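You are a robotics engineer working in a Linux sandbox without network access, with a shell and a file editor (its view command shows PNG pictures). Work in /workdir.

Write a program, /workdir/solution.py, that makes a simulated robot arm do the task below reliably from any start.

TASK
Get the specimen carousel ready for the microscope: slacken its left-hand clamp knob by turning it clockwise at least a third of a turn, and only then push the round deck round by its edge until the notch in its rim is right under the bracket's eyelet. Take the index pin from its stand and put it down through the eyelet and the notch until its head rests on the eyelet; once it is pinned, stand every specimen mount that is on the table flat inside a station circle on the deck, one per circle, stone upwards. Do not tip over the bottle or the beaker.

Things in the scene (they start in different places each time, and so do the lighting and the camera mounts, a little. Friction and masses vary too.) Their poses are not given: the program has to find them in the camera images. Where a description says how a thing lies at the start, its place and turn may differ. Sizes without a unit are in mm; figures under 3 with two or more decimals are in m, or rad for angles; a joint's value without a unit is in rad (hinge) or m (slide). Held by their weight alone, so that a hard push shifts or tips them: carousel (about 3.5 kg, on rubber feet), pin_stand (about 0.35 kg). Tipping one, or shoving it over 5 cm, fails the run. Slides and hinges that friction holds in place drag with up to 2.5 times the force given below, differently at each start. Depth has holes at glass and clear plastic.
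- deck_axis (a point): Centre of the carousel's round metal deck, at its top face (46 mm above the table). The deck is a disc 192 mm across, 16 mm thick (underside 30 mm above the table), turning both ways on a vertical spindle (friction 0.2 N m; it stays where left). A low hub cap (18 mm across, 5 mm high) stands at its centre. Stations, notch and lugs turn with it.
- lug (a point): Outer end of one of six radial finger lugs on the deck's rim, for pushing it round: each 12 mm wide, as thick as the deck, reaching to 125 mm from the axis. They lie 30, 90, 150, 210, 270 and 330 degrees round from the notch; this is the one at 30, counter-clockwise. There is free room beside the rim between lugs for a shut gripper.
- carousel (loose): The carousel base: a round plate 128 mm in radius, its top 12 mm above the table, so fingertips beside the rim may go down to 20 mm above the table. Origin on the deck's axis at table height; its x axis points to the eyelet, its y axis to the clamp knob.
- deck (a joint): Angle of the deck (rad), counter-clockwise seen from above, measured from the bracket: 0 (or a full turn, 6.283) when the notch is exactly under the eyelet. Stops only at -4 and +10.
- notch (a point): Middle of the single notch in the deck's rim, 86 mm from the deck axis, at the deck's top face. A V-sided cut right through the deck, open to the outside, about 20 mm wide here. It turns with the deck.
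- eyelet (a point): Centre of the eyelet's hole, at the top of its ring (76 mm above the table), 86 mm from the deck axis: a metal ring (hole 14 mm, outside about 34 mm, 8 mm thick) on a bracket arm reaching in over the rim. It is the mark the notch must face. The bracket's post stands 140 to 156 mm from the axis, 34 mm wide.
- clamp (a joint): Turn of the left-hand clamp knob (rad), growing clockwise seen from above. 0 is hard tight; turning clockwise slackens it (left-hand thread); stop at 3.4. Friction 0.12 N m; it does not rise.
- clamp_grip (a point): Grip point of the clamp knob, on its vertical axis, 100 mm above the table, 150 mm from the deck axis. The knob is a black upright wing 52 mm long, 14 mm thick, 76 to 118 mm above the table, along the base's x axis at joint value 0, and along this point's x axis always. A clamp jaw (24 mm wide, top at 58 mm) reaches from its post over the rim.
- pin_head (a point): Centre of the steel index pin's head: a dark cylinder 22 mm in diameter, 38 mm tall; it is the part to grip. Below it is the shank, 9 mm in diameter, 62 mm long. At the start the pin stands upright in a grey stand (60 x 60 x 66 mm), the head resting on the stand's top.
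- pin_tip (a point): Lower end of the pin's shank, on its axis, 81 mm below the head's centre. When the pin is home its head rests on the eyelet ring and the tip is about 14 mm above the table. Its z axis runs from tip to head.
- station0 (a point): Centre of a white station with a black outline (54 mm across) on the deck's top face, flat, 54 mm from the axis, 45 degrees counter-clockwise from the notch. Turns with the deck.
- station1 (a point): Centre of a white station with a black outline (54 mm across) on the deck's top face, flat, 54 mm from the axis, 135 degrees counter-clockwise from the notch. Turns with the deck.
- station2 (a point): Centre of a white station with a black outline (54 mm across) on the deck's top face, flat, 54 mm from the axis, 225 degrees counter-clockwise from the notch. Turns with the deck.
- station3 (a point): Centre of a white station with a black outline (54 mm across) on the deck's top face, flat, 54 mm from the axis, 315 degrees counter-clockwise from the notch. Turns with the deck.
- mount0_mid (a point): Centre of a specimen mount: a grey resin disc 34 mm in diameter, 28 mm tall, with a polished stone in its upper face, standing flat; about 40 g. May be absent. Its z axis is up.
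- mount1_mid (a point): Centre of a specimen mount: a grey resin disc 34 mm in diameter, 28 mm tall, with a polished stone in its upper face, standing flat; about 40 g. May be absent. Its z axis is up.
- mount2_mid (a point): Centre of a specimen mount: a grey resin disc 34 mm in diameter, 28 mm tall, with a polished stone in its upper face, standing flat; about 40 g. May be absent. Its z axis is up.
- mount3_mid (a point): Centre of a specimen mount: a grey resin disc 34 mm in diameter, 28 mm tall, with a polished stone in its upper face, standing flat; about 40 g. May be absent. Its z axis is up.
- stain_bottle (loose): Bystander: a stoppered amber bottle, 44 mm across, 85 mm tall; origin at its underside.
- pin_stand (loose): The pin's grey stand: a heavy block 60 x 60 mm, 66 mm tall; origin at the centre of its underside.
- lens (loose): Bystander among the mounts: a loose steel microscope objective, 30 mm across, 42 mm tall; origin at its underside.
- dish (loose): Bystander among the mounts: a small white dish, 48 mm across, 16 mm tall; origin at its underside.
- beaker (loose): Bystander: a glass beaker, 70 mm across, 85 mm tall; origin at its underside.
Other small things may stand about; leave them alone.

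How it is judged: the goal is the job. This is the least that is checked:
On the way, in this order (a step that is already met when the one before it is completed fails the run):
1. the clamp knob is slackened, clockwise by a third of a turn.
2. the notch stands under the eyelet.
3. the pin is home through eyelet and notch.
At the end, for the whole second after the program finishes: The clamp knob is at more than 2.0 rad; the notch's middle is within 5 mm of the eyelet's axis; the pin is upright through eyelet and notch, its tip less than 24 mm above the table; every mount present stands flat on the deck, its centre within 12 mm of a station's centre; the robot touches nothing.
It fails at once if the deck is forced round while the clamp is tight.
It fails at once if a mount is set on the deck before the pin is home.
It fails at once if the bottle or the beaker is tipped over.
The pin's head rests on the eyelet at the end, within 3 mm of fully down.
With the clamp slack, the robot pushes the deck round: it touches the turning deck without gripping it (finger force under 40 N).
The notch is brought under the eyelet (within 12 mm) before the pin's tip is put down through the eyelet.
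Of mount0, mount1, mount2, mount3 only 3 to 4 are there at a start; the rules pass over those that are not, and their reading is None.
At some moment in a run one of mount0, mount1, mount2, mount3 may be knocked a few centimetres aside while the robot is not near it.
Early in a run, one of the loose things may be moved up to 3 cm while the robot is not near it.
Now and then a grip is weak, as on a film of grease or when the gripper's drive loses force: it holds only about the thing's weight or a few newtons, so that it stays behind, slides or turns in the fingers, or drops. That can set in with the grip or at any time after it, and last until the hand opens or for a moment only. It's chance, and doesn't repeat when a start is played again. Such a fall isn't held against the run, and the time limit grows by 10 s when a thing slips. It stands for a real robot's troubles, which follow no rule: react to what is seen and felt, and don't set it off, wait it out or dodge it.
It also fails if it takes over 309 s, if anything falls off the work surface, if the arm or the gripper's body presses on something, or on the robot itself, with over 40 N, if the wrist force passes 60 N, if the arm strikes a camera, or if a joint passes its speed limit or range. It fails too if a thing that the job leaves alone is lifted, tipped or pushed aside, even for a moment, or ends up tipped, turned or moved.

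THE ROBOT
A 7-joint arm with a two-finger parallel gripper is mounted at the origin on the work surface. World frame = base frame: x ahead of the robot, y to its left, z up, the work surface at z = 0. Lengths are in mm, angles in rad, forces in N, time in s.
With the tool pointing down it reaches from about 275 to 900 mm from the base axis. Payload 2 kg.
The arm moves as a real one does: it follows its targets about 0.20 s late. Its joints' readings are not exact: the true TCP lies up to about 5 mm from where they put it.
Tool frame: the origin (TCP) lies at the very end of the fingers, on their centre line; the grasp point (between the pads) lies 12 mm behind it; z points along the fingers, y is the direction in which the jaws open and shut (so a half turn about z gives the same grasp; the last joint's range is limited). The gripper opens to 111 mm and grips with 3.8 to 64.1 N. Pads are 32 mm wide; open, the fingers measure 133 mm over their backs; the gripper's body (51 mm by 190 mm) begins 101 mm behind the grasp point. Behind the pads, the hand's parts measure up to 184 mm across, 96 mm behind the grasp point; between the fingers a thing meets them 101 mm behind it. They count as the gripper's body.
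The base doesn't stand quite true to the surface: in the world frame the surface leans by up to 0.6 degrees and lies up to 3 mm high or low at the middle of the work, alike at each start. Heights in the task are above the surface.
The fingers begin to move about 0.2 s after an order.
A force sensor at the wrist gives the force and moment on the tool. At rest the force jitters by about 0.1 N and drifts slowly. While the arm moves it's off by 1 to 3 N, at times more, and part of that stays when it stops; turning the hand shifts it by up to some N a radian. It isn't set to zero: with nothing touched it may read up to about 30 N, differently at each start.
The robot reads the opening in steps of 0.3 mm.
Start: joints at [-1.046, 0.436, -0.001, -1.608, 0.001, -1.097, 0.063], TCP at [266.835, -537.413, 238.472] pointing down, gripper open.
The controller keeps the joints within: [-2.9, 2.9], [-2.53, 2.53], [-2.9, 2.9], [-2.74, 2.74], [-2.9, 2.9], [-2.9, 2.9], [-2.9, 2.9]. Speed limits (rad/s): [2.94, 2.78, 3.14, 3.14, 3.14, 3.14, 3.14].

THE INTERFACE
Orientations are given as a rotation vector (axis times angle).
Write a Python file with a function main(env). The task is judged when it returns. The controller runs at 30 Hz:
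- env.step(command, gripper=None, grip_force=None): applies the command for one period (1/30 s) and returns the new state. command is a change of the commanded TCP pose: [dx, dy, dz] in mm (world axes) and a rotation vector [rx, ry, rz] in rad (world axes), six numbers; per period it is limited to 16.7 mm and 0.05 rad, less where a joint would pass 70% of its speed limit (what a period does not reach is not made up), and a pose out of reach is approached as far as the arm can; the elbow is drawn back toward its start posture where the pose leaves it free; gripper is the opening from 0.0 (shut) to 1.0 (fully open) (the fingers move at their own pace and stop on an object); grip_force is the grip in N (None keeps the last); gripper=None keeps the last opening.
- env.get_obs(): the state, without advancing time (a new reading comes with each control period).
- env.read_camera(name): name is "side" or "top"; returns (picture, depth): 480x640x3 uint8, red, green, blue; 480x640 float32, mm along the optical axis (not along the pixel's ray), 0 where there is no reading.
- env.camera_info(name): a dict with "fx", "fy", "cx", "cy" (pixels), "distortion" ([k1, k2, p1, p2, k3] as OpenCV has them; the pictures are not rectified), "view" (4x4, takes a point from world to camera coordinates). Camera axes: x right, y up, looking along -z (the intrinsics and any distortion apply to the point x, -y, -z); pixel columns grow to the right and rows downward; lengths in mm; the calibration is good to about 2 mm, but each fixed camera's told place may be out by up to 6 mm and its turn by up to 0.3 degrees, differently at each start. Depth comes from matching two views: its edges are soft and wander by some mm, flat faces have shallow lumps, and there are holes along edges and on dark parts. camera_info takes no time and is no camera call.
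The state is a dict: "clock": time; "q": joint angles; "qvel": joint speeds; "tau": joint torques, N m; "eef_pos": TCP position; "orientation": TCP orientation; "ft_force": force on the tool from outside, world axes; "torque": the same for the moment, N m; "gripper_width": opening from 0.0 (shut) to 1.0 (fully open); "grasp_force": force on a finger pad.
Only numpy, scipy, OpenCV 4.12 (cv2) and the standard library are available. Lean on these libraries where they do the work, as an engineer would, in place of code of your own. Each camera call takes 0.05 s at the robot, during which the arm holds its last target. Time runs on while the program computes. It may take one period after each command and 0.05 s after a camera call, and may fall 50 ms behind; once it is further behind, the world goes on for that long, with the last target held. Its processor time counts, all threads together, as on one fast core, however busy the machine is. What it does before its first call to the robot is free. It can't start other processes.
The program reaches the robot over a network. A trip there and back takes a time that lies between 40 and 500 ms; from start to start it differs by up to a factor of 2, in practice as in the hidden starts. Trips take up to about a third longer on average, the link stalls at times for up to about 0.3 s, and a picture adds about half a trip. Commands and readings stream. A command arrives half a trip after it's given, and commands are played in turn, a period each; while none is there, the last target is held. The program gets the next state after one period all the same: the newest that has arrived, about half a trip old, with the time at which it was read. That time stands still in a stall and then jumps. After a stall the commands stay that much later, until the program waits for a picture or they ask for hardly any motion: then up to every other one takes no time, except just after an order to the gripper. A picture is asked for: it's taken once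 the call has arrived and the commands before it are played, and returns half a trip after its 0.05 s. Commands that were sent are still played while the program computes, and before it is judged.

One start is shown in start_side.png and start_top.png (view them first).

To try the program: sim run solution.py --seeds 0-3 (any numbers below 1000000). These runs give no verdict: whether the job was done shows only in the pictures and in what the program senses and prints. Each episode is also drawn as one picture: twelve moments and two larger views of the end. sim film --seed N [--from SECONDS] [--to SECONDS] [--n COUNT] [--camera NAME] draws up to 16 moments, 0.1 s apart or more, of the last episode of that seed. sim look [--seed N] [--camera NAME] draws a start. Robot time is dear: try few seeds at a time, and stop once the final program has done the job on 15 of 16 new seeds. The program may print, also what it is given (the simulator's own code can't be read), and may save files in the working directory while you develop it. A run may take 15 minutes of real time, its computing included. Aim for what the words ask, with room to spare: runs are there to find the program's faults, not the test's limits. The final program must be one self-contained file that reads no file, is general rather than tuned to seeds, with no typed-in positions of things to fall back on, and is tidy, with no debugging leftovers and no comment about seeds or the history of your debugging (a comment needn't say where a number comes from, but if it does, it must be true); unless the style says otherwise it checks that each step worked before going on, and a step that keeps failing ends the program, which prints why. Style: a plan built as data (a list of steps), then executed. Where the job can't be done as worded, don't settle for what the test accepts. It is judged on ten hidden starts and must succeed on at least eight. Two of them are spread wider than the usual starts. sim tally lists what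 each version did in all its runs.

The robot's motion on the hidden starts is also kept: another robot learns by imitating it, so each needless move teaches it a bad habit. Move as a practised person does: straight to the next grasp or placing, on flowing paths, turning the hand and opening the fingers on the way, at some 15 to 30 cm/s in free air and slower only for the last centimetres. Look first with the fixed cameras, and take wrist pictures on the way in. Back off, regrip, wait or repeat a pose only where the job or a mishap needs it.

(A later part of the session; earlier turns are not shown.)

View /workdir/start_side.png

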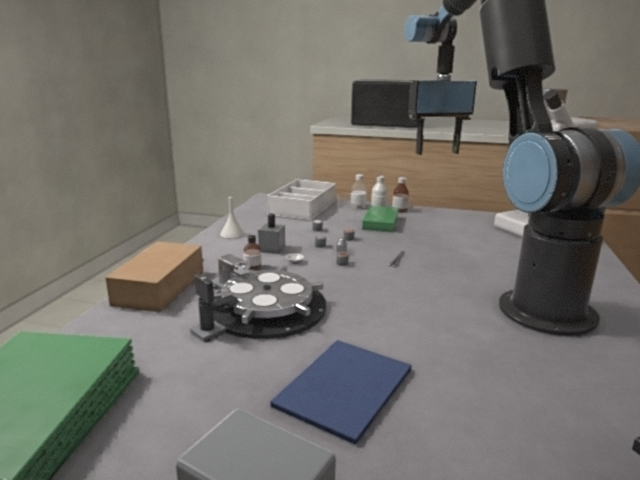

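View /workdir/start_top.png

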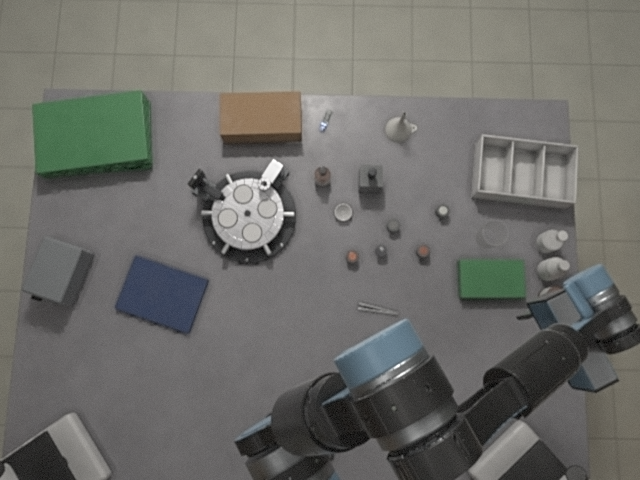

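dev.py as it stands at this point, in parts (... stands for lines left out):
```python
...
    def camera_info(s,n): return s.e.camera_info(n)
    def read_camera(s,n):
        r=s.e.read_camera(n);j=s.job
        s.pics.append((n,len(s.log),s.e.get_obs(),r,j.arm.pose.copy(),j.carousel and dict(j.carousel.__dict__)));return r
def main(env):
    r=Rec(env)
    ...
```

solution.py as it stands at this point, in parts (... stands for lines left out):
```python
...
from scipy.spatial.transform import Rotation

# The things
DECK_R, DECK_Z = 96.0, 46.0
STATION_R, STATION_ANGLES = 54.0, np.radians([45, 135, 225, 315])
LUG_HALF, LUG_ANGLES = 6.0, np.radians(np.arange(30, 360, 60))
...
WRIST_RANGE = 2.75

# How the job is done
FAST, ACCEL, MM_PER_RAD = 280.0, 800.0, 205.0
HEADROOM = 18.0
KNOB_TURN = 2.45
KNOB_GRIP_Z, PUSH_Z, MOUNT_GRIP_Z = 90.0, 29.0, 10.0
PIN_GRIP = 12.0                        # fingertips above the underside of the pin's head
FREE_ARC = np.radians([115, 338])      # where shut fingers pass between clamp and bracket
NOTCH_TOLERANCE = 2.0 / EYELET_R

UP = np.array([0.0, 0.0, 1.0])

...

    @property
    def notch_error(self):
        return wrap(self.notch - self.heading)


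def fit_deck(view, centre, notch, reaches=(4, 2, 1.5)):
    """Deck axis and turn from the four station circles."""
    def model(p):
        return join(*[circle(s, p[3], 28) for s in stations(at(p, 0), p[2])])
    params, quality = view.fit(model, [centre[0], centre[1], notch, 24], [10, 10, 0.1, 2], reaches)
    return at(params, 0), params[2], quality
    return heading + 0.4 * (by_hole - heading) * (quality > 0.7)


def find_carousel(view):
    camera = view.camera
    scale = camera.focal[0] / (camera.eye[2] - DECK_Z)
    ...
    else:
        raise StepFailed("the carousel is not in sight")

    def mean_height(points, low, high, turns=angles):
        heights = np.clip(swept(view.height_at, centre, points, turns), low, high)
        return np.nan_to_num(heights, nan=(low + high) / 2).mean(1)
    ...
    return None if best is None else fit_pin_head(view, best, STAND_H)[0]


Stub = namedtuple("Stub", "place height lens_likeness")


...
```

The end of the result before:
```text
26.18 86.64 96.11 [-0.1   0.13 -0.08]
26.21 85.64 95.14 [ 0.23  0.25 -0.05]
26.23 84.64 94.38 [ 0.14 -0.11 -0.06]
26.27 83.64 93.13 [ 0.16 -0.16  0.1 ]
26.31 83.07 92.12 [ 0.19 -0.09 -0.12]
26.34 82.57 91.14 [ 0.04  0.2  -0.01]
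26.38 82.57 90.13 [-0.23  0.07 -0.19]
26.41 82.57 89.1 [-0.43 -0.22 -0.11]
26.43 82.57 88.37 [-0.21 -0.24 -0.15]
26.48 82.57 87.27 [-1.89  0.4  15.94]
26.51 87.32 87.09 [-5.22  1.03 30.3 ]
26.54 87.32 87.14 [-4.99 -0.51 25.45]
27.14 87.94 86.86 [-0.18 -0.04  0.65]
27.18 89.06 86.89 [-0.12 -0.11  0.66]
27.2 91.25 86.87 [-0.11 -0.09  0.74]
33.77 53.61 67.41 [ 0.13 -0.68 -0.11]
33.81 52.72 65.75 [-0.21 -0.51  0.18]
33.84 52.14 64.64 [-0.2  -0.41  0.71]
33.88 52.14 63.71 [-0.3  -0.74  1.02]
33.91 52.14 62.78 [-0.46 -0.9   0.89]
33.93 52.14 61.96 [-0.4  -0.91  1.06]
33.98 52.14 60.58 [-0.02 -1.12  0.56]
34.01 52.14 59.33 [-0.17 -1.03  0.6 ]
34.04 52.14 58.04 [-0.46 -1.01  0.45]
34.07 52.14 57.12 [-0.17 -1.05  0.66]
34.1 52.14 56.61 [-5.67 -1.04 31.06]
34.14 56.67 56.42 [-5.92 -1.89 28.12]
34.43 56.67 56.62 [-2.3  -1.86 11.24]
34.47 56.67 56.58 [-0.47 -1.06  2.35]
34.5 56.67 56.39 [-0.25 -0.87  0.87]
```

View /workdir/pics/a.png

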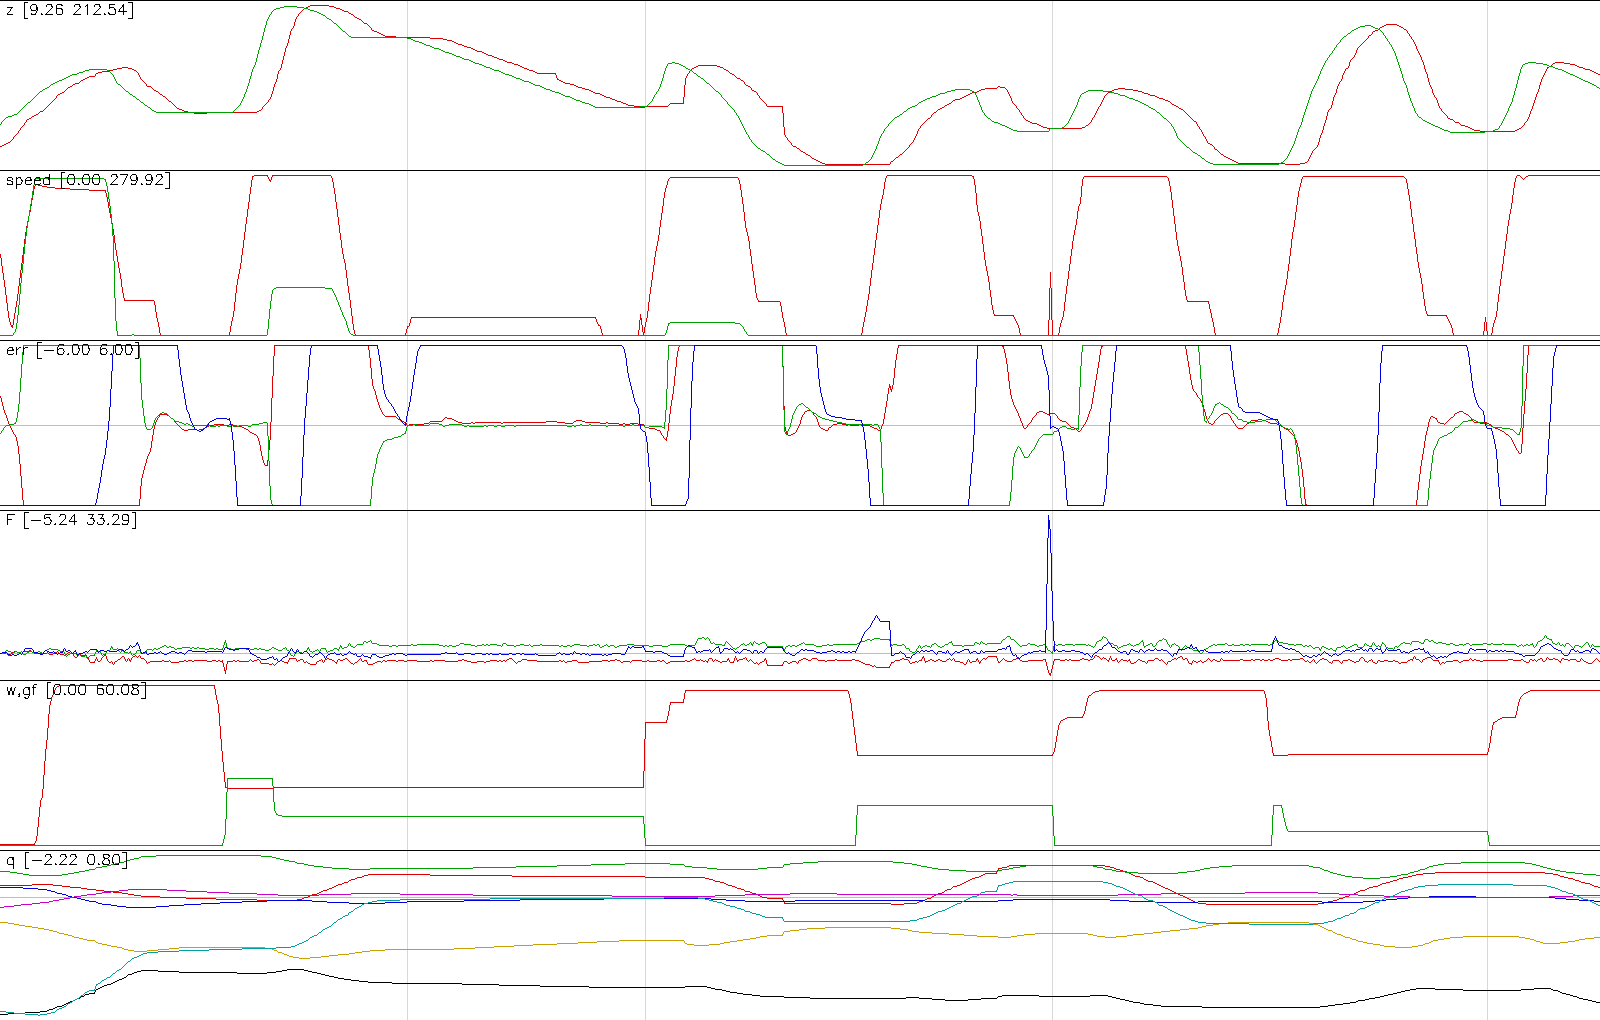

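```bash
cd /workdir; python3 - <<'E'
s=open('solution.py').read()
head=s[:s.index('Stub = namedtuple')]
head=head.replace('''FAST, ACCEL, MM_PER_RAD = 280.0, 800.0, 205.0
HEADROOM = 18.0''','''FAST, ACCEL, CORNERING, MM_PER_RAD = 280.0, 800.0, 1600.0, 205.0
HEADROOM = 14.0''').replace('90.0, 29.0, 10.0','90.0, 31.0, 11.0').replace('PIN_GRIP = 12.0 ','PIN_GRIP = 19.0 ')
head=head.replace('''NOTCH_TOLERANCE = 2.0 / EYELET_R
''','''NOTCH_TOLERANCE = 2.2 / EYELET_R
SEAT_TOLERANCE = 8.0
# Where to try the pin next, along and across the pads, when its tip lands on the eyelet.
SEARCH = [(0, 0), (0, 3), (0, -3), (3, 0), (-3, 0), (3, 4), (-3, -4), (-3, 4), (3, -4), (6.5, 0), (-6.5, 0),
          (0, 6.5), (0, -6.5), (6.5, 4), (-6.5, -4), (-6.5, 4), (6.5, -4), (10, 0), (-10, 0)]
''')
body='''class Stub:
    """A mount or the lens: where its underside is, and what has been seen of it."""

    def __init__(self, place, lens_likeness):
        self.place, self.likeness = place, [lens_likeness]

    @property
    def lens_score(self):
        return np.mean(self.likeness) + 0.7 * min(len(self.likeness), 5)


def measure_stub(view, place, floor):
    """The round thing of about a mount's size that stands near a place, or None."""
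    radii, out = np.arange(6.0, 31), polar(1.0, np.arange(24) * np.pi / 12)
    place = at(place, floor + MOUNT_H)
    for _ in range(2):
        around = ring_heights(view, at(place, floor), (28, 32, 36))
        around = around[abs(around - floor) < 9]
        ground = np.median(around) if len(around) > 24 else floor
        crown = np.nan_to_num(ring_heights(view, place, (2, 5), 12), nan=floor + MOUNT_H).mean()
        below = ~(ring_heights(view, place, radii) > (ground + crown) / 2)
        below[:-3] &= below[3:]
        edge = radii[below.argmax(0)]
        good = below.any(0) & (edge > 8) & (edge < 26)
        if good.sum() < 14:
            return None
        shift = np.linalg.lstsq(np.c_[out[good, :2], np.ones(good.sum())], edge[good], rcond=None)[0]
        place[:2] += shift[:2]
    if not (18 < crown - ground < 46 and 11 < shift[2] < 21.5):
        return None
    params, quality = view.fit(lambda p: circle(at(p, place[2]), p[2], 28), [place[0], place[1], 14],
                               [2.5, 2.5, 1.5], (2, 1.5), image=view.tone[..., 0])
    if quality > 0.6 and params[2] > 10.5:
        place[:2] = params[:2]
    # A stone's face is coloured or even in tone; the lens is taller, steel grey and glints.
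    face = view.camera.project(place + polar(np.array([[2.0], [4], [6], [8]]), np.arange(12) * np.pi / 6))
    red = np.median(view.sample(view.tone[..., 0], face) - view.sample(view.tone[..., 2], face)) > 0.22
    looks = -5 if red else min(view.sample(view.grey, face).std(), 0.16) / 0.04 - 2
    return Stub(at(place, floor), (crown - ground - 32) / 4 + looks)


def find_stubs(view, carousel):
    """The mounts and the lens, on the table or on the carousel."""
    raised = cv2.medianBlur(np.nan_to_num(view.height), 3) > 14
    _, labels, boxes, _ = cv2.connectedComponentsWithStats(raised.astype(np.uint8))
    extent = boxes[:, 2:4].max(1) * view.camera.eye[2] / view.camera.focal[0]
    candidates = []
    for place in peaks(view, 15, 48, 9):
        out = apart(place, carousel.centre)
        whole = extent[view.sample(labels, view.camera.project(place[None]), 0)[0]]
        if out > 112 and (whole < 150 or out < 160):
            candidates.append((place, BASE_Z if out < BASE_R else 0.0))
    for place in peaks(view, DECK_Z + 14, DECK_Z + 42, 9):
        if apart(place, carousel.centre) < 135:
            candidates.append((place, DECK_Z))
    stubs = []
    for place, floor in candidates:
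        stub = measure_stub(view, place, floor)
        if stub and not carousel.is_fixture(stub.place) and all(apart(stub.place, s.place) > 22 for s in stubs):
            stubs.append(stub)
    return stubs


def find_obstacles(view):
    """Points (x, y, top height) of whatever stands on the table, glass and low pale things too."""
    smooth = cv2.medianBlur(np.nan_to_num(view.height), 5)
    small = cv2.resize(view.rgb[..., 1], None, fx=0.25, fy=0.25, interpolation=cv2.INTER_AREA)
    pale = view.rgb[..., 1] > 1.22 * cv2.resize(cv2.medianBlur(small, 15), (640, 480))
    points = view.xyz[((smooth > 8) | pale) & (view.depth > 0)].astype(float)
    points[:, 2] = np.maximum(points[:, 2], 16)
    glass = np.nonzero(cv2.morphologyEx((view.depth == 0).astype(np.uint8), cv2.MORPH_OPEN, np.ones((4, 4))))
    points = np.vstack([points, view.camera.on_plane(*glass, GLASS_H / 2) + UP * GLASS_H / 2])
    return points[(apart(points, (0, 0)) < 1000) & (points[:, 0] > 150)]


def sight_held_pin(side, hand):
    """From the side: how far the pin's head lies along the pads from where the hand is thought
    to be, and how much higher the fingertips are.  What is not clearly seen counts as zero."""
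    eye, along = side.camera.eye, polar(1.0, hand[3])
    toward = polar(1.0, hand[3] + np.pi / 2)
    toward *= np.sign(toward @ (eye - hand[:3]))
    left = np.cross(toward, UP)
    back = hand[:3] + toward * (HEAD_D / 2 + FINGER_THICK)

    def sides(p):
        tip = back + p[0] * along
        return dark(flanks(tip + 10 * UP, tip + 45 * UP, p[1], eye, 12))
    (finger, half), quality = side.fit(sides, [0, PAD_HALF], [4, 1])
    finger *= quality > 0.5

    def corners(p):
        tip = back + finger * along + p[0] * UP
        return join(line(tip + 14.5 * left, tip + 12 * left, 4), line(tip - 12 * left, tip - 14.5 * left, 4))
    (higher,), quality = side.fit(lambda p: dark(corners(p)), [0], [5], (4, 2, 1.5))
    print("  finger %.1f half %.1f higher %.1f q %.2f" % (finger, half, higher, quality))
    higher *= quality > 0.4

    # The head shows below the near finger, which hides more of it the steeper the view.
    shown = higher - (HEAD_D / 2 + FINGER_THICK) * (eye[2] - hand[2]) / apart(eye, hand)

    def head(p):
        axis = hand[:3] + p[0] * along
        return dark(flanks(axis + (shown - 11) * UP, axis + (shown - 3) * UP, p[1], eye, 8))
    (pin, half), quality = side.fit(head, [finger, HEAD_D / 2], [5, 0.5], (3.5, 2, 1.5))
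    print("  head %.1f half %.1f q %.2f" % (pin, half, quality))
    return pin if quality > 0.6 else finger, higher


# ---------------------------------------------------------------- the arm

def timed(path, limits):
    """Poses one period apart along a dense path, within speed limits and bounded accelerations."""
    keep = np.r_[True, abs(np.diff(path, axis=0)).max(1) > 1e-5]
    path, speed = path[keep], np.broadcast_to(limits, keep.shape)[keep].astype(float)
    if len(path) < 3:
        return path[-1:]
    steps = np.diff(path, axis=0)
    length = np.maximum(np.linalg.norm(steps[:, :3], axis=1), MM_PER_RAD * np.linalg.norm(steps[:, 3:], axis=1))
    bend = np.linalg.norm(np.diff(steps[:, :3] / length[:, None], axis=0), axis=1) + 1e-9
    speed[1:-1] = np.minimum(speed[1:-1], np.maximum(np.sqrt(CORNERING * (length[1:] + length[:-1]) / 2 / bend), 60))
    speed[[0, -1]] = 0
    for i in range(1, len(speed)):
        speed[i] = min(speed[i], np.sqrt(speed[i - 1] ** 2 + 2 * ACCEL * length[i - 1]))
    for i in range(len(speed) - 2, -1, -1):
        speed[i] = min(speed[i], np.sqrt(speed[i + 1] ** 2 + 2 * ACCEL * length[i]))
    clock = np.r_[0, np.cumsum(2 * length / (speed[1:] + speed[:-1]))]
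    ticks = np.linspace(0, clock[-1], int(np.ceil(clock[-1] * RATE)) + 1)[1:]
    return np.stack([np.interp(ticks, clock, column) for column in path.T], 1)


def straight(a, b):
    return np.linspace(a, b, 8 + int(np.linalg.norm(b[:3] - a[:3]) + 100 * abs(b[3:] - a[3:]).sum()))


def raised(hand, z):
    return np.r_[hand[:2], z, hand[3:]]


def wrist_fits(hands):
    """Whether the last joint stays in range; it takes up the yaw that the first does not."""
    hands = np.atleast_2d(hands)
    return np.all(abs(bearing(hands) - hands[:, 3]) < WRIST_RANGE)


def nearest_yaw(place, yaw, near):
    """Of the yaws that give the same grasp, the one in the wrist's range that is nearest `near`."""
    return min((y for y in wrap(yaw) + np.pi * np.arange(-2, 3) if wrist_fits(pose(place, y))),
               key=lambda y: abs(y - near))


class Arm:
    def __init__(self, env):
        self.env = env
        self.state = env.get_obs()
        self.lean, self.offset = Rotation.identity(), np.zeros(3)
        self.sent_place = np.array(self.state["eef_pos"], float)
        self.sent_turn = Rotation.from_rotvec(self.state["orientation"])
        self.pose = pose(self.sent_place, self.state["q"][0] - self.state["q"][6])
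        self.pose = self.measured
        self.order = {}
        self.wanted_force = self.ordered_force = None

    def set_frame(self, lean, offset):
        """Say how the table frame lies in the arm's own coordinates."""
        self.lean, self.offset = lean, offset
        self.pose[:3] = lean.inv().apply(self.sent_place - offset)

    @property
    def measured(self):
        jaw_axis = (self.lean.inv() * Rotation.from_rotvec(self.state["orientation"])).as_matrix()[:, 1]
        yaw = self.pose[3] + wrap(bearing(jaw_axis) + np.pi / 2 - self.pose[3])
        return pose(self.lean.inv().apply(self.state["eef_pos"] - self.offset), yaw, self.pose[4])

    @property
    def width(self):
        return self.state["gripper_width"] * JAW_SPAN

    @property
    def force(self):
        return np.array(self.state["ft_force"], float)

    def open(self, width):
        """Order an opening; it goes out with the next command."""
        self.order = {"gripper": width / JAW_SPAN, "grip_force": 15.0}
        self.wanted_force = None

    def send(self, target):
        place = self.lean.apply(target[:3]) + self.offset
        turn = self.lean * Rotation.from_euler("ZYX", [target[3], target[4], np.pi])
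        command = np.r_[place - self.sent_place, (turn * self.sent_turn.inv()).as_rotvec()]
        self.state = self.env.step(command, **self.order)
        self.sent_place, self.sent_turn, self.pose, self.order = place, turn, np.array(target, float), {}
        if self.wanted_force:
            self.keep_grip()

    def keep_grip(self):
        """Squeeze harder while the pads feel too little force, and ease off when it is back."""
        felt, force = self.state["grasp_force"] / self.wanted_force, self.ordered_force
        if felt < 0.65:
            force = 3 * self.wanted_force
        elif felt > 2.2:
            force = self.wanted_force
        if force != self.ordered_force:
            print("  grip %.1f -> %.0f at %.1f" % (self.state["grasp_force"], force, self.state["clock"]))
            self.order, self.ordered_force = {"grip_force": force}, force

    def wait(self, until, timeout):
        for _ in range(int(timeout * RATE)):
            if until():
                return True
            self.send(self.pose)
        return until()

    def settle(self, within=1.5):
        self.wait(lambda: np.linalg.norm((self.measured - self.pose)[:3]) < within, 1.2)

    def follow(self, path, limits=FAST, watch=None):
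        """Run along a path.  Stops and returns False as soon as watch() is true."""
        for target in timed(path, limits):
            self.send(target)
            if watch and watch():
                return False
        return True

    def move(self, goal, speed=FAST):
        self.follow(straight(self.pose, goal), speed)

    def yield_to_contact(self):
        """Take back the part of a descent that the hand could not make."""
        goal = self.measured[2]
        while self.pose[2] < goal - 0.01:
            self.send(raised(self.pose, min(goal, self.pose[2] + 12)))

    def grip(self, force, meanwhile=None):
        """Shut the jaws until they stop; returns the opening."""
        self.order = {"gripper": 0.0, "grip_force": force}
        self.send(self.pose)
        if meanwhile:
            meanwhile()
        pressing = set()

        def stopped():
            if self.state["grasp_force"] > 0.5 or self.width < 2:
                pressing.add((self.state["clock"], self.width))
            widths = [width for _, width in sorted(pressing)[-3:]]
            return len(widths) == 3 and np.ptp(widths) < 0.4
        self.wait(stopped, 2.5)
        return self.width

    def hold(self, force):
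        """From now on keep the pads' force near the given one."""
        self.wanted_force = self.ordered_force = force

    def release(self, width, meanwhile=None):
        held = self.width
        self.open(width)
        self.send(self.pose)
        if meanwhile:
            meanwhile()
        self.wait(lambda: self.width > min(held + 6, width - 2), 1.5)


class Touch:
    """Watches for a push from below once the fingertips are under a given height."""

    def __init__(self, arm, below, threshold):
        self.arm, self.below, self.threshold = arm, below, threshold
        self.free = [arm.force[2]]
        self.felt = False

    def __call__(self):
        if self.arm.measured[2] > self.below:
            self.free.append(self.arm.force[2])
        elif self.arm.force[2] - np.median(self.free[-8:]) > self.threshold:
            self.felt = True
        return self.felt


# ---------------------------------------------------------------- what is known of the scene

class Scene:
    def __init__(self, env, arm):
        self.env, self.arm = env, arm
        self.cameras = {name: Camera(env.camera_info(name)) for name in ("top", "side")}
        self.plane = None          # the table's slopes and height as the cameras are told to see it
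        self.table = None          # the top view, with what the arm hides filled in from earlier ones
        self.unseen = None         # pixels that the arm hid in the last top view
        self.obstacles = None
        self.carousel = None
        self.stubs = []
        self.pinned = False

    def look(self, name):
        camera = self.cameras[name]
        rgb, depth = self.env.read_camera(name)
        self.arm.state = self.env.get_obs()
        if self.carousel is None:
            self.plane = {**(self.plane or {}), name: self.plane[name] if name in (self.plane or {}) else camera.level(depth)}
        view = View(camera, rgb, depth)
        if name == "top":
            self.remember(view)
        return view

    def remember(self, view):
        camera, hand = view.camera, self.arm.pose
        robot = (view.height > 165).astype(np.uint8)
        fingers = hand[:3] + np.outer([0, 170], polar(np.sin(hand[4]), hand[3], np.cos(hand[4])))
        cv2.line(robot, *map(tuple, camera.project(fingers).round().astype(int).tolist()), 1, 30)
        self.unseen = cv2.dilate(robot, np.ones((11, 11))) > 0
        if self.table is None:
            rgb, depth = view.rgb, -camera.eye[2] / (camera.rays @ camera.axes[2])
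        else:
            rgb, depth = self.table.rgb, self.table.depth
        self.table = View(camera, np.where(self.unseen[..., None], rgb, view.rgb),
                          np.where(self.unseen, depth, view.depth).astype(np.float32))
        self.obstacles = find_obstacles(self.table)
        if self.carousel:
            self.track_stubs()

    def in_sight(self, place):
        rim = circle(place + MOUNT_H * UP, MOUNT_D / 2 + 3, 8)[0]
        return not View.sample(self.unseen.view(np.uint8), self.table.camera.project(rim), 0).any()

    def track_stubs(self):
        seen = [s for s in find_stubs(self.table, self.carousel) if self.in_sight(s.place)]
        for old in self.stubs:
            same = [s for s in seen if apart(s.place, old.place) < 12]
            if same:
                same[0].likeness += old.likeness
            elif not self.in_sight(old.place):
                seen.append(old)
        self.stubs = seen

    @property
    def mounts(self):
        """All stubs but the one on the table that is most like the lens."""
        low = [s for s in self.stubs if s.place[2] == 0 and np.mean(s.likeness) > 0]
        lens = max(low, key=lambda s: s.lens_score, default=None)
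        return [s for s in self.stubs if s is not lens]

    @property
    def unseated(self):
        return [m for m in self.mounts if apart(self.carousel.stations, m.place).min() > SEAT_TOLERANCE]

    def skyline(self):
        """Obstacle points, with slender and lately placed things at their full height."""
        parts = [self.obstacles, circle(at(self.carousel.knob, KNOB_TOP), WING_HALF, 12)[0]]
        if self.pinned:
            parts.append(circle(self.carousel.eyelet + HEAD_H * UP, HEAD_D / 2, 8)[0])
        parts += [circle(s.place + MOUNT_H * UP, MOUNT_D / 2, 12)[0] for s in self.stubs]
        return np.vstack(parts)

    def take(self, place, radius):
        """Note that what stood at a place is now in the hand."""
        self.stubs = [s for s in self.stubs if apart(s.place, place) > 10]
        self.obstacles = self.obstacles[(apart(self.obstacles, place) > radius) | (self.obstacles[:, 2] < place[2] + 5)]


def clearance(hand, opening, points):
    """Least gap between the upright hand and obstacle points."""
    local = (points - at(hand, 0)) @ rot_z(hand[3])

    def gap(chosen, half):
        return np.linalg.norm(np.maximum(abs(local[chosen, :2]) - half, 0), axis=1).min(initial=100)
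    return min(gap(points[:, 2] > hand[2] - 2, (PAD_HALF, opening / 2 + FINGER_THICK)),
               gap(points[:, 2] > hand[2] + BODY_ABOVE_TCP - 10, BODY_HALF))


# ---------------------------------------------------------------- the job

class Job:
    def __init__(self, env):
        self.arm = Arm(env)
        self.scene = Scene(env, self.arm)
        self.wing = None           # bearing of the knob's wing
        self.turned = 0.0          # how far the knob has been turned
        self.on_knob = []          # hand poses while it held the knob
        self.back_off = np.zeros(5)    # a small move that frees the fingers before they rise
        self.mount_count = 0

    # ---- moving about

    def arc(self, goal, reach=50.0, hang=0.0, leave=0.0):
        """A path to a pose that starts upward, ends downward and passes over all within `reach`.

        `hang` is how far a load reaches below the fingertips.  The path is plumb below `leave`.
        """
        start, points = self.arm.pose + self.back_off, self.scene.skyline()
        self.back_off = np.zeros(5)
        span = max(apart(start, goal), 1.0)
        share = (1 - np.cos(np.linspace(0, np.pi, 81))) / 2
        path = start + np.outer(share, goal - start)
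        path[:, 3:] = start[3:] + np.outer(share * share * (3 - 2 * share), goal[3:] - start[3:])
        near = cKDTree(points[:, :2]).query_ball_point(path[:, :2], reach)
        floor = np.array([points[i, 2].max(initial=0) for i in near]) + hang + HEADROOM
        from_end, shoulder = span * np.minimum(share, 1 - share), min(span / 2, 70)
        ends = (max(start[2], leave, floor[share * span < 12].max()),
                max(goal[2], floor[(1 - share) * span < 12].max()))
        path[:, 2] = ends[0] + share * (ends[1] - ends[0])
        bow = np.sqrt(1 - (1 - np.minimum(from_end / shoulder, 1)) ** 2)
        rise = max(((floor - path[:, 2]) / np.maximum(bow, 0.3)).max(), min(0.2 * span, 28))
        path[:, 2] += rise * bow
        return np.vstack([straight(self.arm.pose, start), straight(start, path[0]), path, straight(path[-1], goal)])

    @staticmethod
    def landing(path, *zones):
        """Speed limits for a path: (height, speed) zones on its last, plumb stretch."""
        limits = np.full(len(path), FAST)
        plumb = (apart(path, path[-1]) < 0.5) & (np.arange(len(path)) >= path[:, 2].argmax())
        for height, speed in zones:
            limits[plumb & (path[:, 2] < height)] = speed
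        return limits

    def reach_down(self, goal, opening, top, jaws_above=0.0, **shape):
        """Bring the fingers down beside something `top` high, setting the jaws on the way."""
        arm = self.arm
        path = self.arc(goal, **shape)
        touch, pending = Touch(arm, -np.inf, 9.0), [opening]

        def watch():
            if pending and arm.pose[2] > min(jaws_above, path[:, 2].max() - 5):
                arm.open(pending.pop())
            if apart(arm.measured, goal) < 5:
                touch.below = top + 10
            return touch()
        if arm.follow(path, self.landing(path, (top + 6, 70.0)), watch):
            arm.wait(lambda: watch() or arm.measured[2] < goal[2] + 2, 1.2)
        if touch.felt:
            arm.yield_to_contact()
            self.give_up("the fingers landed on something")

    def set_down(self, path, z, width, zones=()):
        """Carry a load along a path whose end lies a little below `z`, where it should touch.

        Returns whether the touch was felt; with a weak grip the load just slides up the fingers.
        """
        arm = self.arm
        touch = Touch(arm, -np.inf, 4.0)

        def watch():
            if apart(arm.measured, path[-1]) < 5:
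                touch.below = z + 22
            return touch() or arm.width < width - 5
        if arm.follow(path, self.landing(path, *zones, (z + 16, 55.0), (z + 4, 18.0)), watch):
            arm.wait(lambda: watch() or arm.measured[2] < path[-1, 2] + 1, 1.0)
        if arm.width < width - 5:
            self.give_up("it slipped out of the fingers")
        arm.yield_to_contact()
        print("  set down", touch.felt, (arm.measured[2] - z).round(1), arm.state["grasp_force"])
        return touch.felt

    def best_yaw(self, place, opening, own_radius, near, enough):
        """The yaw closest to `near` that leaves the open fingers `enough` room round a thing."""
        points = self.scene.skyline()
        distance = apart(points, place)
        points = points[(distance > own_radius) & (distance < 130)]
        hands = [pose(place, near + turn) for turn in np.radians(np.arange(-180, 180, 7.5))]
        return max((hand for hand in hands if wrist_fits(hand)),
                   key=lambda hand: min(clearance(hand, opening, points), enough) - 2 * abs(hand[3] - near))[3]

    def step_aside(self):
        """Swing over to the knob's side, where the arm hides nothing, and look from above."""
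        arm = self.arm
        goal = pose(at(self.scene.carousel.knob, 175), arm.pose[3])
        if not wrist_fits(goal):
            goal[3] += bearing(goal) - bearing(arm.pose)
        if apart(arm.pose, goal) > 1 or arm.pose[2] < goal[2] - 1:
            arm.follow(self.arc(goal))
        arm.settle(10)
        return self.scene.look("top")

    def give_up(self, why):
        """End an attempt: let go, and take a fresh look for the next one."""
        self.arm.release(max(self.arm.width + 12, 40))
        self.step_aside()
        raise StepFailed(why)

    # ---- first look

    def survey(self):
        scene = self.scene
        top, side = scene.look("top"), scene.look("side")
        carousel = find_carousel(top)
        centre, _, quality = fit_deck(side, carousel.centre, carousel.notch, (9, 6, 4, 2, 1.5))
        if quality < 0.35:
            raise StepFailed("the two cameras do not agree on the carousel")
        side.camera.eye -= centre - carousel.centre
        heading, quality = heading_by_knob(side, carousel)
        if quality > 0.7:
            carousel.heading += 0.4 * np.clip(heading - carousel.heading, -0.02, 0.02)
        scene.carousel, self.wing = carousel, carousel.heading - 0.12

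        # Cameras and base are about equally unsure of the table's height, so they meet halfway.
        plane = np.mean(list(scene.plane.values()), axis=0)
        offset = (centre - carousel.centre) / 2 + UP * (plane[2] - 0.5 * plane @ at(centre, 1))
        self.arm.set_frame(Rotation.from_rotvec([plane[1], -plane[0], 0]), offset)

    # ---- the clamp

    def track_carousel(self):
        """Look whether the carousel has been moved as a whole; returns how far its knob has."""
        old, view = self.scene.carousel, self.scene.look("top")
        centre, notch, quality = fit_deck(view, old.centre, old.notch, (2, 1.5))
        if quality < 0.45 or apart(centre, old.centre) > 1.5 or abs(notch - old.notch) > 0.01:
            centre, notch = find_deck(view)
        turn = wrap(notch - old.notch, np.pi / 2)
        self.scene.carousel = Carousel(centre, old.heading + turn, old.notch + turn)
        self.wing += turn
        return apart(self.scene.carousel.knob, old.knob)

    def knob_grasp(self):
        """The grasp on the wing that leaves the wrist most room for the rest of the turn."""
        knob, rest = at(self.scene.carousel.knob, KNOB_GRIP_Z), KNOB_TURN - self.turned
        if self.on_knob:
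            return pose(knob, self.wing)
        return pose(knob, min(self.wing + np.pi * np.arange(-3, 4),
                              key=lambda yaw: max(abs(bearing(knob) - yaw), abs(bearing(knob) - yaw + rest))))

    def slacken_clamp(self):
        arm = self.arm
        if apart(arm.pose, self.scene.carousel.knob) > 25 or arm.pose[2] > KNOB_TOP:
            self.reach_down(self.knob_grasp(), 90, KNOB_TOP, reach=60)
        if self.track_carousel() > 3 or self.on_knob:
            grasp = self.knob_grasp()
            arm.move(pose(grasp, arm.pose[3] + wrap(grasp[3] - arm.pose[3], np.pi)), 100.0)
            arm.settle()
        if not WING_THICK - 3 < arm.grip(22.0) < WING_THICK + 14:
            self.give_up("the knob is not between the fingers")

        # Give way to the knob while turning it, and note where it holds the hand.
        start, noted = arm.measured[3], len(self.on_knob)
        end = arm.pose - [0, 0, 0, KNOB_TURN - self.turned, 0]
        for target in np.vstack([timed(straight(arm.pose, end), 0.9 * FAST), np.tile(end, (30, 1))]):
            target[:2] = arm.pose[:2] + 0.2 * (arm.measured - arm.pose)[:2]
            arm.send(target)
            if arm.width < WING_THICK + 1:
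                self.on_knob.append(arm.measured)
            pried_open = arm.width > WING_THICK + 6 and start - arm.measured[3] > 0.1
            if arm.measured[3] < end[3] + 0.03 or pried_open:
                break
        arm.wait(lambda: arm.measured[3] < arm.pose[3] + 0.03, 1.0)
        lag = np.arcsin(np.clip((arm.width - WING_THICK) / (2 * PAD_HALF), 0, 1))
        self.wing = arm.measured[3] + lag
        self.turned += start - self.wing
        arm.release(48, self.track_carousel)
        if self.turned < KNOB_TURN - 0.15:
            raise StepFailed("the knob has turned only %.2f rad" % self.turned)

        # The jaws' middle plane passed through the knob's axis at every yaw: solve for the axis.
        held = np.reshape(self.on_knob, (-1, 5))
        normals = polar(1.0, held[:, 3] + np.pi / 2)[:, :2]
        misses = ((held[:, :2] - self.scene.carousel.knob[:2]) * normals).sum(1)
        shift = np.linalg.solve(normals.T @ normals + 0.01 * np.eye(2), normals.T @ misses)
        print("  calib", shift.round(2), (normals @ shift - misses).std().round(2), self.turned)
        arm.set_frame(arm.lean, arm.offset + at(shift, 0))

    # ---- the deck

    def stroke(self, notches, sense, lug, quarters):
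        """Poses of the shut fingers square against a lug's trailing side, one per notch bearing."""
        half, radius = (PAD_HALF, 114.0) if quarters % 2 else (FINGER_THICK, 119.0)
        angles = notches + lug
        places = (self.scene.carousel.centre + polar(radius, angles, PUSH_Z)
                  - sense * polar(LUG_HALF + half, angles + np.pi / 2))
        return np.c_[places, angles + quarters * np.pi / 2, np.zeros(len(angles))]

    def plan_push(self):
        """Choose the sense, lug and hand turn for the one stroke that brings the notch home."""
        carousel, hand = self.scene.carousel, self.arm.pose

        def round_from_eyelet(points):
            return (bearing(points[:, :3] - carousel.centre) - carousel.heading) % (2 * np.pi)

        points = self.scene.obstacles
        out, side = apart(points, carousel.centre), round_from_eyelet(points)
        points = points[(out > BASE_R + 8) & (out < 200) & (side > FREE_ARC[0]) & (side < FREE_ARC[1])]
        options = []
        for sense in (1, -1):
            sweep = sense * (-sense * carousel.notch_error % (2 * np.pi))
            notches = carousel.notch + np.linspace(-sense * RUN_UP, sweep, 9)
            for lug in LUG_ANGLES:
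                side = round_from_eyelet(self.stroke(notches, sense, lug, 1))
                if side.min() < FREE_ARC[0] or side.max() > FREE_ARC[1] or np.any(sense * np.diff(side) < 0):
                    continue
                for quarters in np.arange(-3, 4) - round((carousel.notch + lug) / (np.pi / 2)):
                    stroke = self.stroke(notches, sense, lug, quarters)
                    if wrist_fits(stroke):
                        room = min(clearance(p, 0, points) for p in stroke)
                        cost = (max(apart(stroke[0], hand), MM_PER_RAD * abs(stroke[0, 3] - hand[3]))
                                + MM_PER_RAD * abs(sweep) + 0.5 * apart(stroke[-1], carousel.eyelet)
                                + 50 * max(12 - room, 0))
                        options.append((cost, sweep, (sense, lug, quarters)))
        if not options:
            raise StepFailed("no stroke brings the notch to the eyelet")
        return min(options)[1:]

    def read_notch(self, expected):
        """Measure the deck's turn with whichever camera the arm leaves a view."""
        carousel = self.scene.carousel
        for name in ("top", "side"):
            centre, notch, quality = fit_deck(self.scene.look(name), carousel.centre, expected)
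            print("  notch", name, np.degrees(wrap(notch - carousel.heading)).round(2), quality, centre - carousel.centre)
            if quality > 0.4 and apart(centre, carousel.centre) < 4:
                carousel.notch = notch
                return
        self.scene.carousel = find_carousel(self.step_aside())

    def index_deck(self):
        arm, scene = self.arm, self.scene
        if abs(scene.carousel.notch_error) < NOTCH_TOLERANCE:
            return
        sweep, push = self.plan_push()
        print("  push", np.degrees(sweep), push)
        sense, first = push[0], scene.carousel.notch
        notches = np.linspace(first - sense * RUN_UP, first + sweep, 200)
        stroke = self.stroke(notches, *push)
        from_knob = apart(arm.pose, scene.carousel.knob) < 30
        self.reach_down(stroke[0], 0, DECK_Z, jaws_above=(KNOB_TOP + 10) * from_knob, reach=36)
        gentle = (sense * (notches - first) < 0.02) | (sense * (notches[-1] - notches) < 0.05)
        arm.follow(stroke, np.where(gentle, 90.0, 0.9 * FAST))
        self.back_off = pose(-sense * polar(3.0, notches[-1] + push[1] + np.pi / 2) + 6 * UP, 0)
        arm.settle(1.0)
        self.read_notch(notches[-1])
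        short = -sense * scene.carousel.notch_error
        if NOTCH_TOLERANCE < short < 0.15 and arm.pose[2] < DECK_Z:
            arm.follow(self.stroke(notches[-1] + np.linspace(0, sense * short, 10), *push), 50.0)
            arm.settle(1.0)
            self.read_notch(notches[-1])
        if abs(scene.carousel.notch_error) > NOTCH_TOLERANCE:
            raise StepFailed("the notch is %.1f mm off the eyelet" % (scene.carousel.notch_error * EYELET_R))

    # ---- the pin

    def pin_deck(self):
        arm, scene = self.arm, self.scene
        eyelet = scene.carousel.eyelet
        head = find_standing_pin(scene.table, scene.carousel)
        if head is None:
            self.give_up("the pin is not in its stand")

        # With the jaws along the side camera's line of sight, it sees where the pin lies in the pads.
        facing = bearing(eyelet - scene.cameras["side"].eye) + np.pi / 2
        facing = nearest_yaw(eyelet, facing, arm.pose[3])
        grasp = head + PIN_GRIP * UP
        yaw = self.best_yaw(grasp, 60, 24, np.clip(arm.pose[3], facing - 0.8, facing + 0.8), 10.0)
        scene.obstacles = np.vstack([scene.obstacles, head + HEAD_H * UP])
        self.reach_down(pose(grasp, yaw), 60, STAND_H + HEAD_H, jaws_above=DECK_Z + 15)
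        if abs(arm.grip(PIN_FORCE) - HEAD_D) > 2:
            self.give_up("the pin's head is not between the fingers")
        arm.hold(PIN_FORCE)
        scene.take(head, 20)
        hang = SHANK_L + PIN_GRIP
        hover = pose(eyelet + (hang + 20) * UP, facing)
        path = self.arc(hover, reach=25, hang=hang, leave=STAND_H + hang + HEADROOM)
        if not arm.follow(path, watch=lambda: arm.width < HEAD_D - 5):
            self.give_up("the pin slipped out of the fingers")
        arm.settle(1.0)
        along, higher = sight_held_pin(scene.look("side"), arm.measured)
        arm.set_frame(arm.lean, arm.offset - np.clip(higher, -7, 7) * UP)
        self.insert_pin(pose(eyelet + PIN_GRIP * UP - polar(along, facing), facing) + [0, 0, higher, 0, 0])

    def insert_pin(self, home):
        """Lower the held pin to the hand pose `home`, feeling for the hole if the tip lands."""
        arm = self.arm
        entry = home[2] + SHANK_L
        for shift in SEARCH:
            aim = home + pose(rot_z(home[3]) @ at(shift, 0), 0)
            above = raised(aim, min(arm.pose[2] - 2, entry + 10) if shift == (0, 0) else arm.pose[2])
            touch = Touch(arm, above[2] - 1 if shift != (0, 0) else arm.pose[2] - 1, 3.0)
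            path = np.vstack([straight(arm.pose, above), straight(above, raised(aim, aim[2] - 5))])
            limits = self.landing(path, (np.inf, 35.0), (entry - 12, 70.0), (home[2] + 10, 40.0), (home[2] + 3, 18.0))

            def watch():
                return touch() or arm.width < HEAD_D - 5
            if arm.follow(path, limits, watch):
                arm.wait(lambda: watch() or arm.measured[2] < path[-1, 2] + 1, 1.0)
            arm.yield_to_contact()
            print("  pin stop", shift, touch.felt, (arm.measured - aim).round(1), arm.state["grasp_force"])
            if arm.width < HEAD_D - 5 or arm.measured[2] < home[2] + 20:
                break
            arm.move(raised(arm.pose, max(arm.pose[2] + 5, entry + 4)))
            arm.settle()
        else:
            raise StepFailed("the pin finds no way through the eyelet")
        slipped = arm.width < HEAD_D - 5
        arm.release(44, lambda: self.scene.look("top"))
        if (slipped or not touch.felt) and not self.pin_is_home(self.step_aside()):
            raise StepFailed("the pin is not home")
        self.scene.pinned = True

    def pin_is_home(self, top):
        crown = ring_heights(top, self.scene.carousel.eyelet + HEAD_H * UP, (0, 3, 5), 8)
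        print("  crown", np.nanmedian(crown))
        return EYELET_Z + HEAD_H - 22 < np.nanmedian(crown) < EYELET_Z + HEAD_H + 10

    # ---- the mounts

    def next_mount(self):
        """Strays on the carousel come first, as they are in the way; then the nearest."""
        scene = self.scene
        self.mount_count = max(self.mount_count, min(len(scene.mounts), 4))
        print("  stubs", [(s.place.round().tolist(), round(float(np.mean(s.likeness)), 1)) for s in scene.stubs])
        return min(scene.unseated, key=lambda m: apart(m.place, scene.carousel.centre), default=None)

    def load_mount(self):
        arm, scene = self.arm, self.scene
        mount = self.next_mount()
        if mount is None:
            return
        grasp = mount.place + MOUNT_GRIP_Z * UP
        yaw = self.best_yaw(grasp, 58, 24, arm.pose[3], 16.0)
        self.reach_down(pose(grasp, yaw), 58, mount.place[2] + MOUNT_H, jaws_above=arm.pose[2] + 25)
        width = arm.grip(MOUNT_FORCE, lambda: scene.look("top"))
        if abs(width - MOUNT_D) > 1.5:
            self.give_up("the fingers shut to %.0f mm, not on a mount" % width)
        arm.hold(MOUNT_FORCE)
        scene.take(mount.place, 25)

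        others = np.array([s.place for s in scene.stubs] + [np.zeros(3)])
        station = max(scene.carousel.stations,
                      key=lambda s: 100 * min(apart(others, s).min(), 45) + apart(s, mount.place))
        seat = station + MOUNT_GRIP_Z * UP
        yaw = self.best_yaw(seat, 48, 24, yaw, 8.0)
        self.set_down(self.arc(pose(seat - 4 * UP, yaw), reach=42, hang=MOUNT_GRIP_Z), seat[2], MOUNT_D)
        scene.stubs.append(Stub(station, -5))
        arm.release(48, lambda: scene.look("top"))

    def inspect(self):
        scene = self.scene
        for _ in range(6):
            top = self.step_aside()
            if self.next_mount() is None:
                break
            self.load_mount()
        print("  seats", [apart(scene.carousel.stations, m.place).min().round(1) for m in scene.mounts])
        if not self.pin_is_home(top):
            raise StepFailed("the pin is not home")
        if scene.unseated or len(scene.mounts) < max(self.mount_count, 3):
            raise StepFailed("not all mounts stand in stations")


Step = namedtuple("Step", "name action attempts")


def build_plan(job):
    return [
        Step("survey the table", job.survey, 3),
        Step("slacken the clamp", job.slacken_clamp, 5),
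        Step("push the notch under the eyelet", job.index_deck, 4),
        Step("pin the deck", job.pin_deck, 5),
        *[Step("load the %s mount" % nth, job.load_mount, 5) for nth in ("first", "second", "third", "fourth")],
        Step("withdraw and inspect", job.inspect, 3),
    ]


def main(env):
    job = Job(env)
    for step in build_plan(job):
        for _ in range(step.attempts):
            try:
                step.action()
                print("%5.1f s  %s: done" % (job.arm.state["clock"], step.name))
                break
            except StepFailed as why:
                print("%5.1f s  %s: %s" % (job.arm.state["clock"], step.name, why))
        else:
            print("Stopped: could not %s." % step.name)
            return
'''
head=head.replace('DECK_R, DECK_Z = 96.0, 46.0','DECK_R, DECK_Z, BASE_R, BASE_Z = 96.0, 46.0, 128.0, 12.0')
head=head.replace('FREE_ARC =','PIN_FORCE, MOUNT_FORCE = 15.0, 10.0\nRUN_UP = 0.07                          # the fingers come down this far round behind a lug\nFREE_ARC =')
head=head.replace('''        return wrap(self.notch - self.heading)
''','''        return wrap(self.notch - self.heading)

    def is_fixture(self, place):
        """Whether a place lies on the bracket or on the clamp."""
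        x, y, _ = (place - self.centre) @ rot_z(self.heading)
        return (x > EYELET_R - 18 and abs(y) < 20 and x < 170) or apart(place, self.knob) < 35
''')
a=head.index('def find_carousel');b=head.index('    def mean_height')
head=head[:a]+'''def swept(read, centre, points, turns):
    """What read() gives at deck points turned about the centre, one row per turn."""
    points = np.asarray(points, float)
    return read(centre + polar(apart(points, (0, 0)), turns[:, None] + bearing(points), points[:, 2]))


def find_deck(view):
    """The deck's axis and, to within a quarter turn, the notch's bearing."""
    camera = view.camera
    scale = camera.focal[0] / (camera.eye[2] - DECK_Z)
    span = np.arange(-int(125 * scale), int(125 * scale) + 1) / scale
    radius = np.hypot(*np.meshgrid(span, span))
    disc, moat = radius < DECK_R - 6, (radius > DECK_R + 8) & (radius < 125)
    deck_high = ((view.height > 30) & (view.height < 88)).astype(np.float32)
    match = cv2.filter2D(deck_high, -1, (disc / disc.sum() - moat / moat.sum()).astype(np.float32))
    angles = np.radians(np.arange(90.0))
    white, black = (join(*[circle(s, r, 20) for s in stations(np.zeros(3), 0)])[0] for r in (21, 26.5))
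    for _ in range(4):
        row, col = np.unravel_index(match.argmax(), match.shape)
        cv2.circle(match, (int(col), int(row)), int(DECK_R * scale), 0, -1)
        centre = camera.on_plane(row, col, DECK_Z)
        centre = at(view.fit(lambda p: circle(at(p, DECK_Z), DECK_R, 90), centre[:2], [10, 10], (4, 2.5))[0], 0)
        contrast = swept(view.grey_at, centre, white, angles) - swept(view.grey_at, centre, black, angles)
        turn = angles[np.clip(contrast, -0.15, 0.15).mean(1).argmax()]
        centre, turn, quality = fit_deck(view, centre, turn, (2, 1.5, 1.5))
        if quality > 0.45:
            return centre, turn
    raise StepFailed("the carousel is not in sight")


def find_carousel(view):
    centre, turn = find_deck(view)
    angles = np.radians(np.arange(360.0))

'''+head[b:]
open('solution.py','w').write(head+body)
d=open('dev.py').read()
d=d.replace('j.carousel and dict(j.carousel.__dict__)','j.scene.carousel and dict(j.scene.carousel.__dict__)').replace('j.cameras','j.scene.cameras')
open('dev.py','w').write(d)
E
cat > t5.py <<'E'
import pickle,sys,numpy as np,time,solution as S
np.set_printoptions(precision=1,suppress=True,linewidth=200)
for f in sys.argv[1:]:
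    d=pickle.load(open(f,'rb'))
    class Env:
        i=0
        def get_obs(s): return d['pics'][max(s.i-1,0)][2]
        def camera_info(s,n): return d['info'][n]
        def read_camera(s,n): s.i+=1;return d['pics'][s.i-1][3]
    e=Env();j=S.Job(e);j.survey()
    for p in d['pics'][2:]:
        j.arm.pose=p[4];j.scene.carousel=S.Carousel(**p[5]);t=time.process_time();v=j.scene.look(p[0]);t=time.process_time()-t
        if p[0]=='top': print(e.i-1,round(t,2),[(s.place.round().astype(int).tolist(),round(float(s.likeness[0]),1),'' if s in j.scene.mounts else 'L') for s in j.scene.stubs])
        elif p[4][2]>150 and S.apart(p[4],j.scene.carousel.eyelet)<10: S.sight_held_pin(v,S.pose(d['frame'][0].inv().apply(p[2]['eef_pos']-d['frame'][1]),p[4][3]))
E
python3 t5.py data/r_2157*
```

```text
2 0.06 [([606, -343, 0], -5.4, ''), ([500, -236, 0], -6.7, ''), ([426, -287, 0], -2.3, ''), ([402, -194, 0], -2.9, ''), ([368, -367, 0], 3.1, 'L')]
3 0.06 [([605, -343, 0], -6.1, ''), ([500, -236, 0], -6.9, ''), ([427, -288, 0], -3.1, ''), ([402, -194, 0], -1.7, ''), ([367, -366, 0], 3.2, 'L')]
4 0.05 [([608, -342, 0], -6.0, ''), ([500, -236, 0], -6.7, ''), ([426, -287, 0], -2.2, ''), ([402, -194, 0], -1.9, ''), ([369, -369, 0], 2.7, 'L')]
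  finger 1.0 half 14.7 higher -4.3 q 1.00
  head 7.5 half 11.2 q 0.69
6 0.05 [([606, -343, 0], -6.7, ''), ([500, -236, 0], -7.3, ''), ([426, -287, 0], -4.0, ''), ([402, -194, 0], -1.6, ''), ([370, -370, 0], 3.0, 'L')]
7 0.06 [([606, -343, 0], -5.4, ''), ([500, -236, 0], -6.4, ''), ([427, -287, 0], -2.2, ''), ([402, -194, 0], -2.0, ''), ([366, -365, 0], 2.4, 'L')]
9 0.06 [([608, -344, 0], -6.5, ''), ([500, -236, 0], -6.6, ''), ([426, -287, 0], -2.6, ''), ([368, -368, 0], 3.3, 'L')]
10 0.06 [([605, -343, 0], -5.8, ''), ([390, -224, 0], -1.7, ''), ([366, -369, 0], 3.1, 'L')]
11 0.05 [([607, -343, 0], -6.6, ''), ([366, -364, 0], 2.9, 'L')]
12 0.04 [([368, -367, 0], 2.5, 'L')]
13 0.05 [([369, -369, 0], 3.5, 'L'), ([599, 234, 46], -3.1, ''), ([579, 307, 46], -2.6, ''), ([527, 211, 46], -5.7, ''), ([505, 283, 46], -5.1, '')]
2 0.06 [([636, -282, 0], -3.7, ''), ([535, -125, 0], -2.7, ''), ([518, -401, 0], 2.8, 'L'), ([459, -122, 0], -6.3, ''), ([400, -265, 0], -5.5, '')]
3 0.05 [([636, -282, 0], -3.1, ''), ([535, -123, 0], -2.0, ''), ([517, -397, 0], 3.2, 'L'), ([458, -124, 0], -5.6, ''), ([399, -264, 0], -5.6, '')]
4 0.05 [([635, -282, 0], -2.8, ''), ([533, -122, 0], -2.0, ''), ([516, -401, 0], 2.2, 'L'), ([459, -123, 0], -6.5, ''), ([400, -265, 0], -6.0, '')]
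  finger 0.6 half 14.6 higher -5.2 q 1.00
  head 0.6 half 11.0 q 0.00
6 0.05 [([636, -282, 0], -3.1, ''), ([535, -125, 0], -1.8, ''), ([515, -400, 0], 2.5, 'L'), ([461, -123, 0], -5.8, ''), ([400, -266, 0], -5.9, '')]
7 0.05 [([636, -282, 0], -2.7, ''), ([536, -124, 0], -1.8, ''), ([517, -399, 0], 2.8, 'L'), ([460, -123, 0], -5.8, ''), ([400, -265, 0], -6.2, '')]
9 0.05 [([636, -282, 0], -2.8, ''), ([517, -399, 0], 2.2, 'L'), ([461, -123, 0], -6.0, ''), ([400, -265, 0], -6.2, '')]
10 0.05 [([636, -282, 0], -2.8, ''), ([520, -403, 0], 2.7, 'L'), ([400, -266, 0], -6.5, '')]
11 0.05 [([636, -282, 0], -2.1, ''), ([516, -405, 0], 2.3, 'L')]
12 0.05 [([514, -402, 0], 2.8, 'L')]
13 0.06 [([518, -403, 0], 1.2, 'L'), ([560, 241, 46], -6.3, ''), ([526, 174, 46], -3.4, ''), ([492, 278, 46], -1.5, ''), ([388, 214, 46], -5.8, '')]
```

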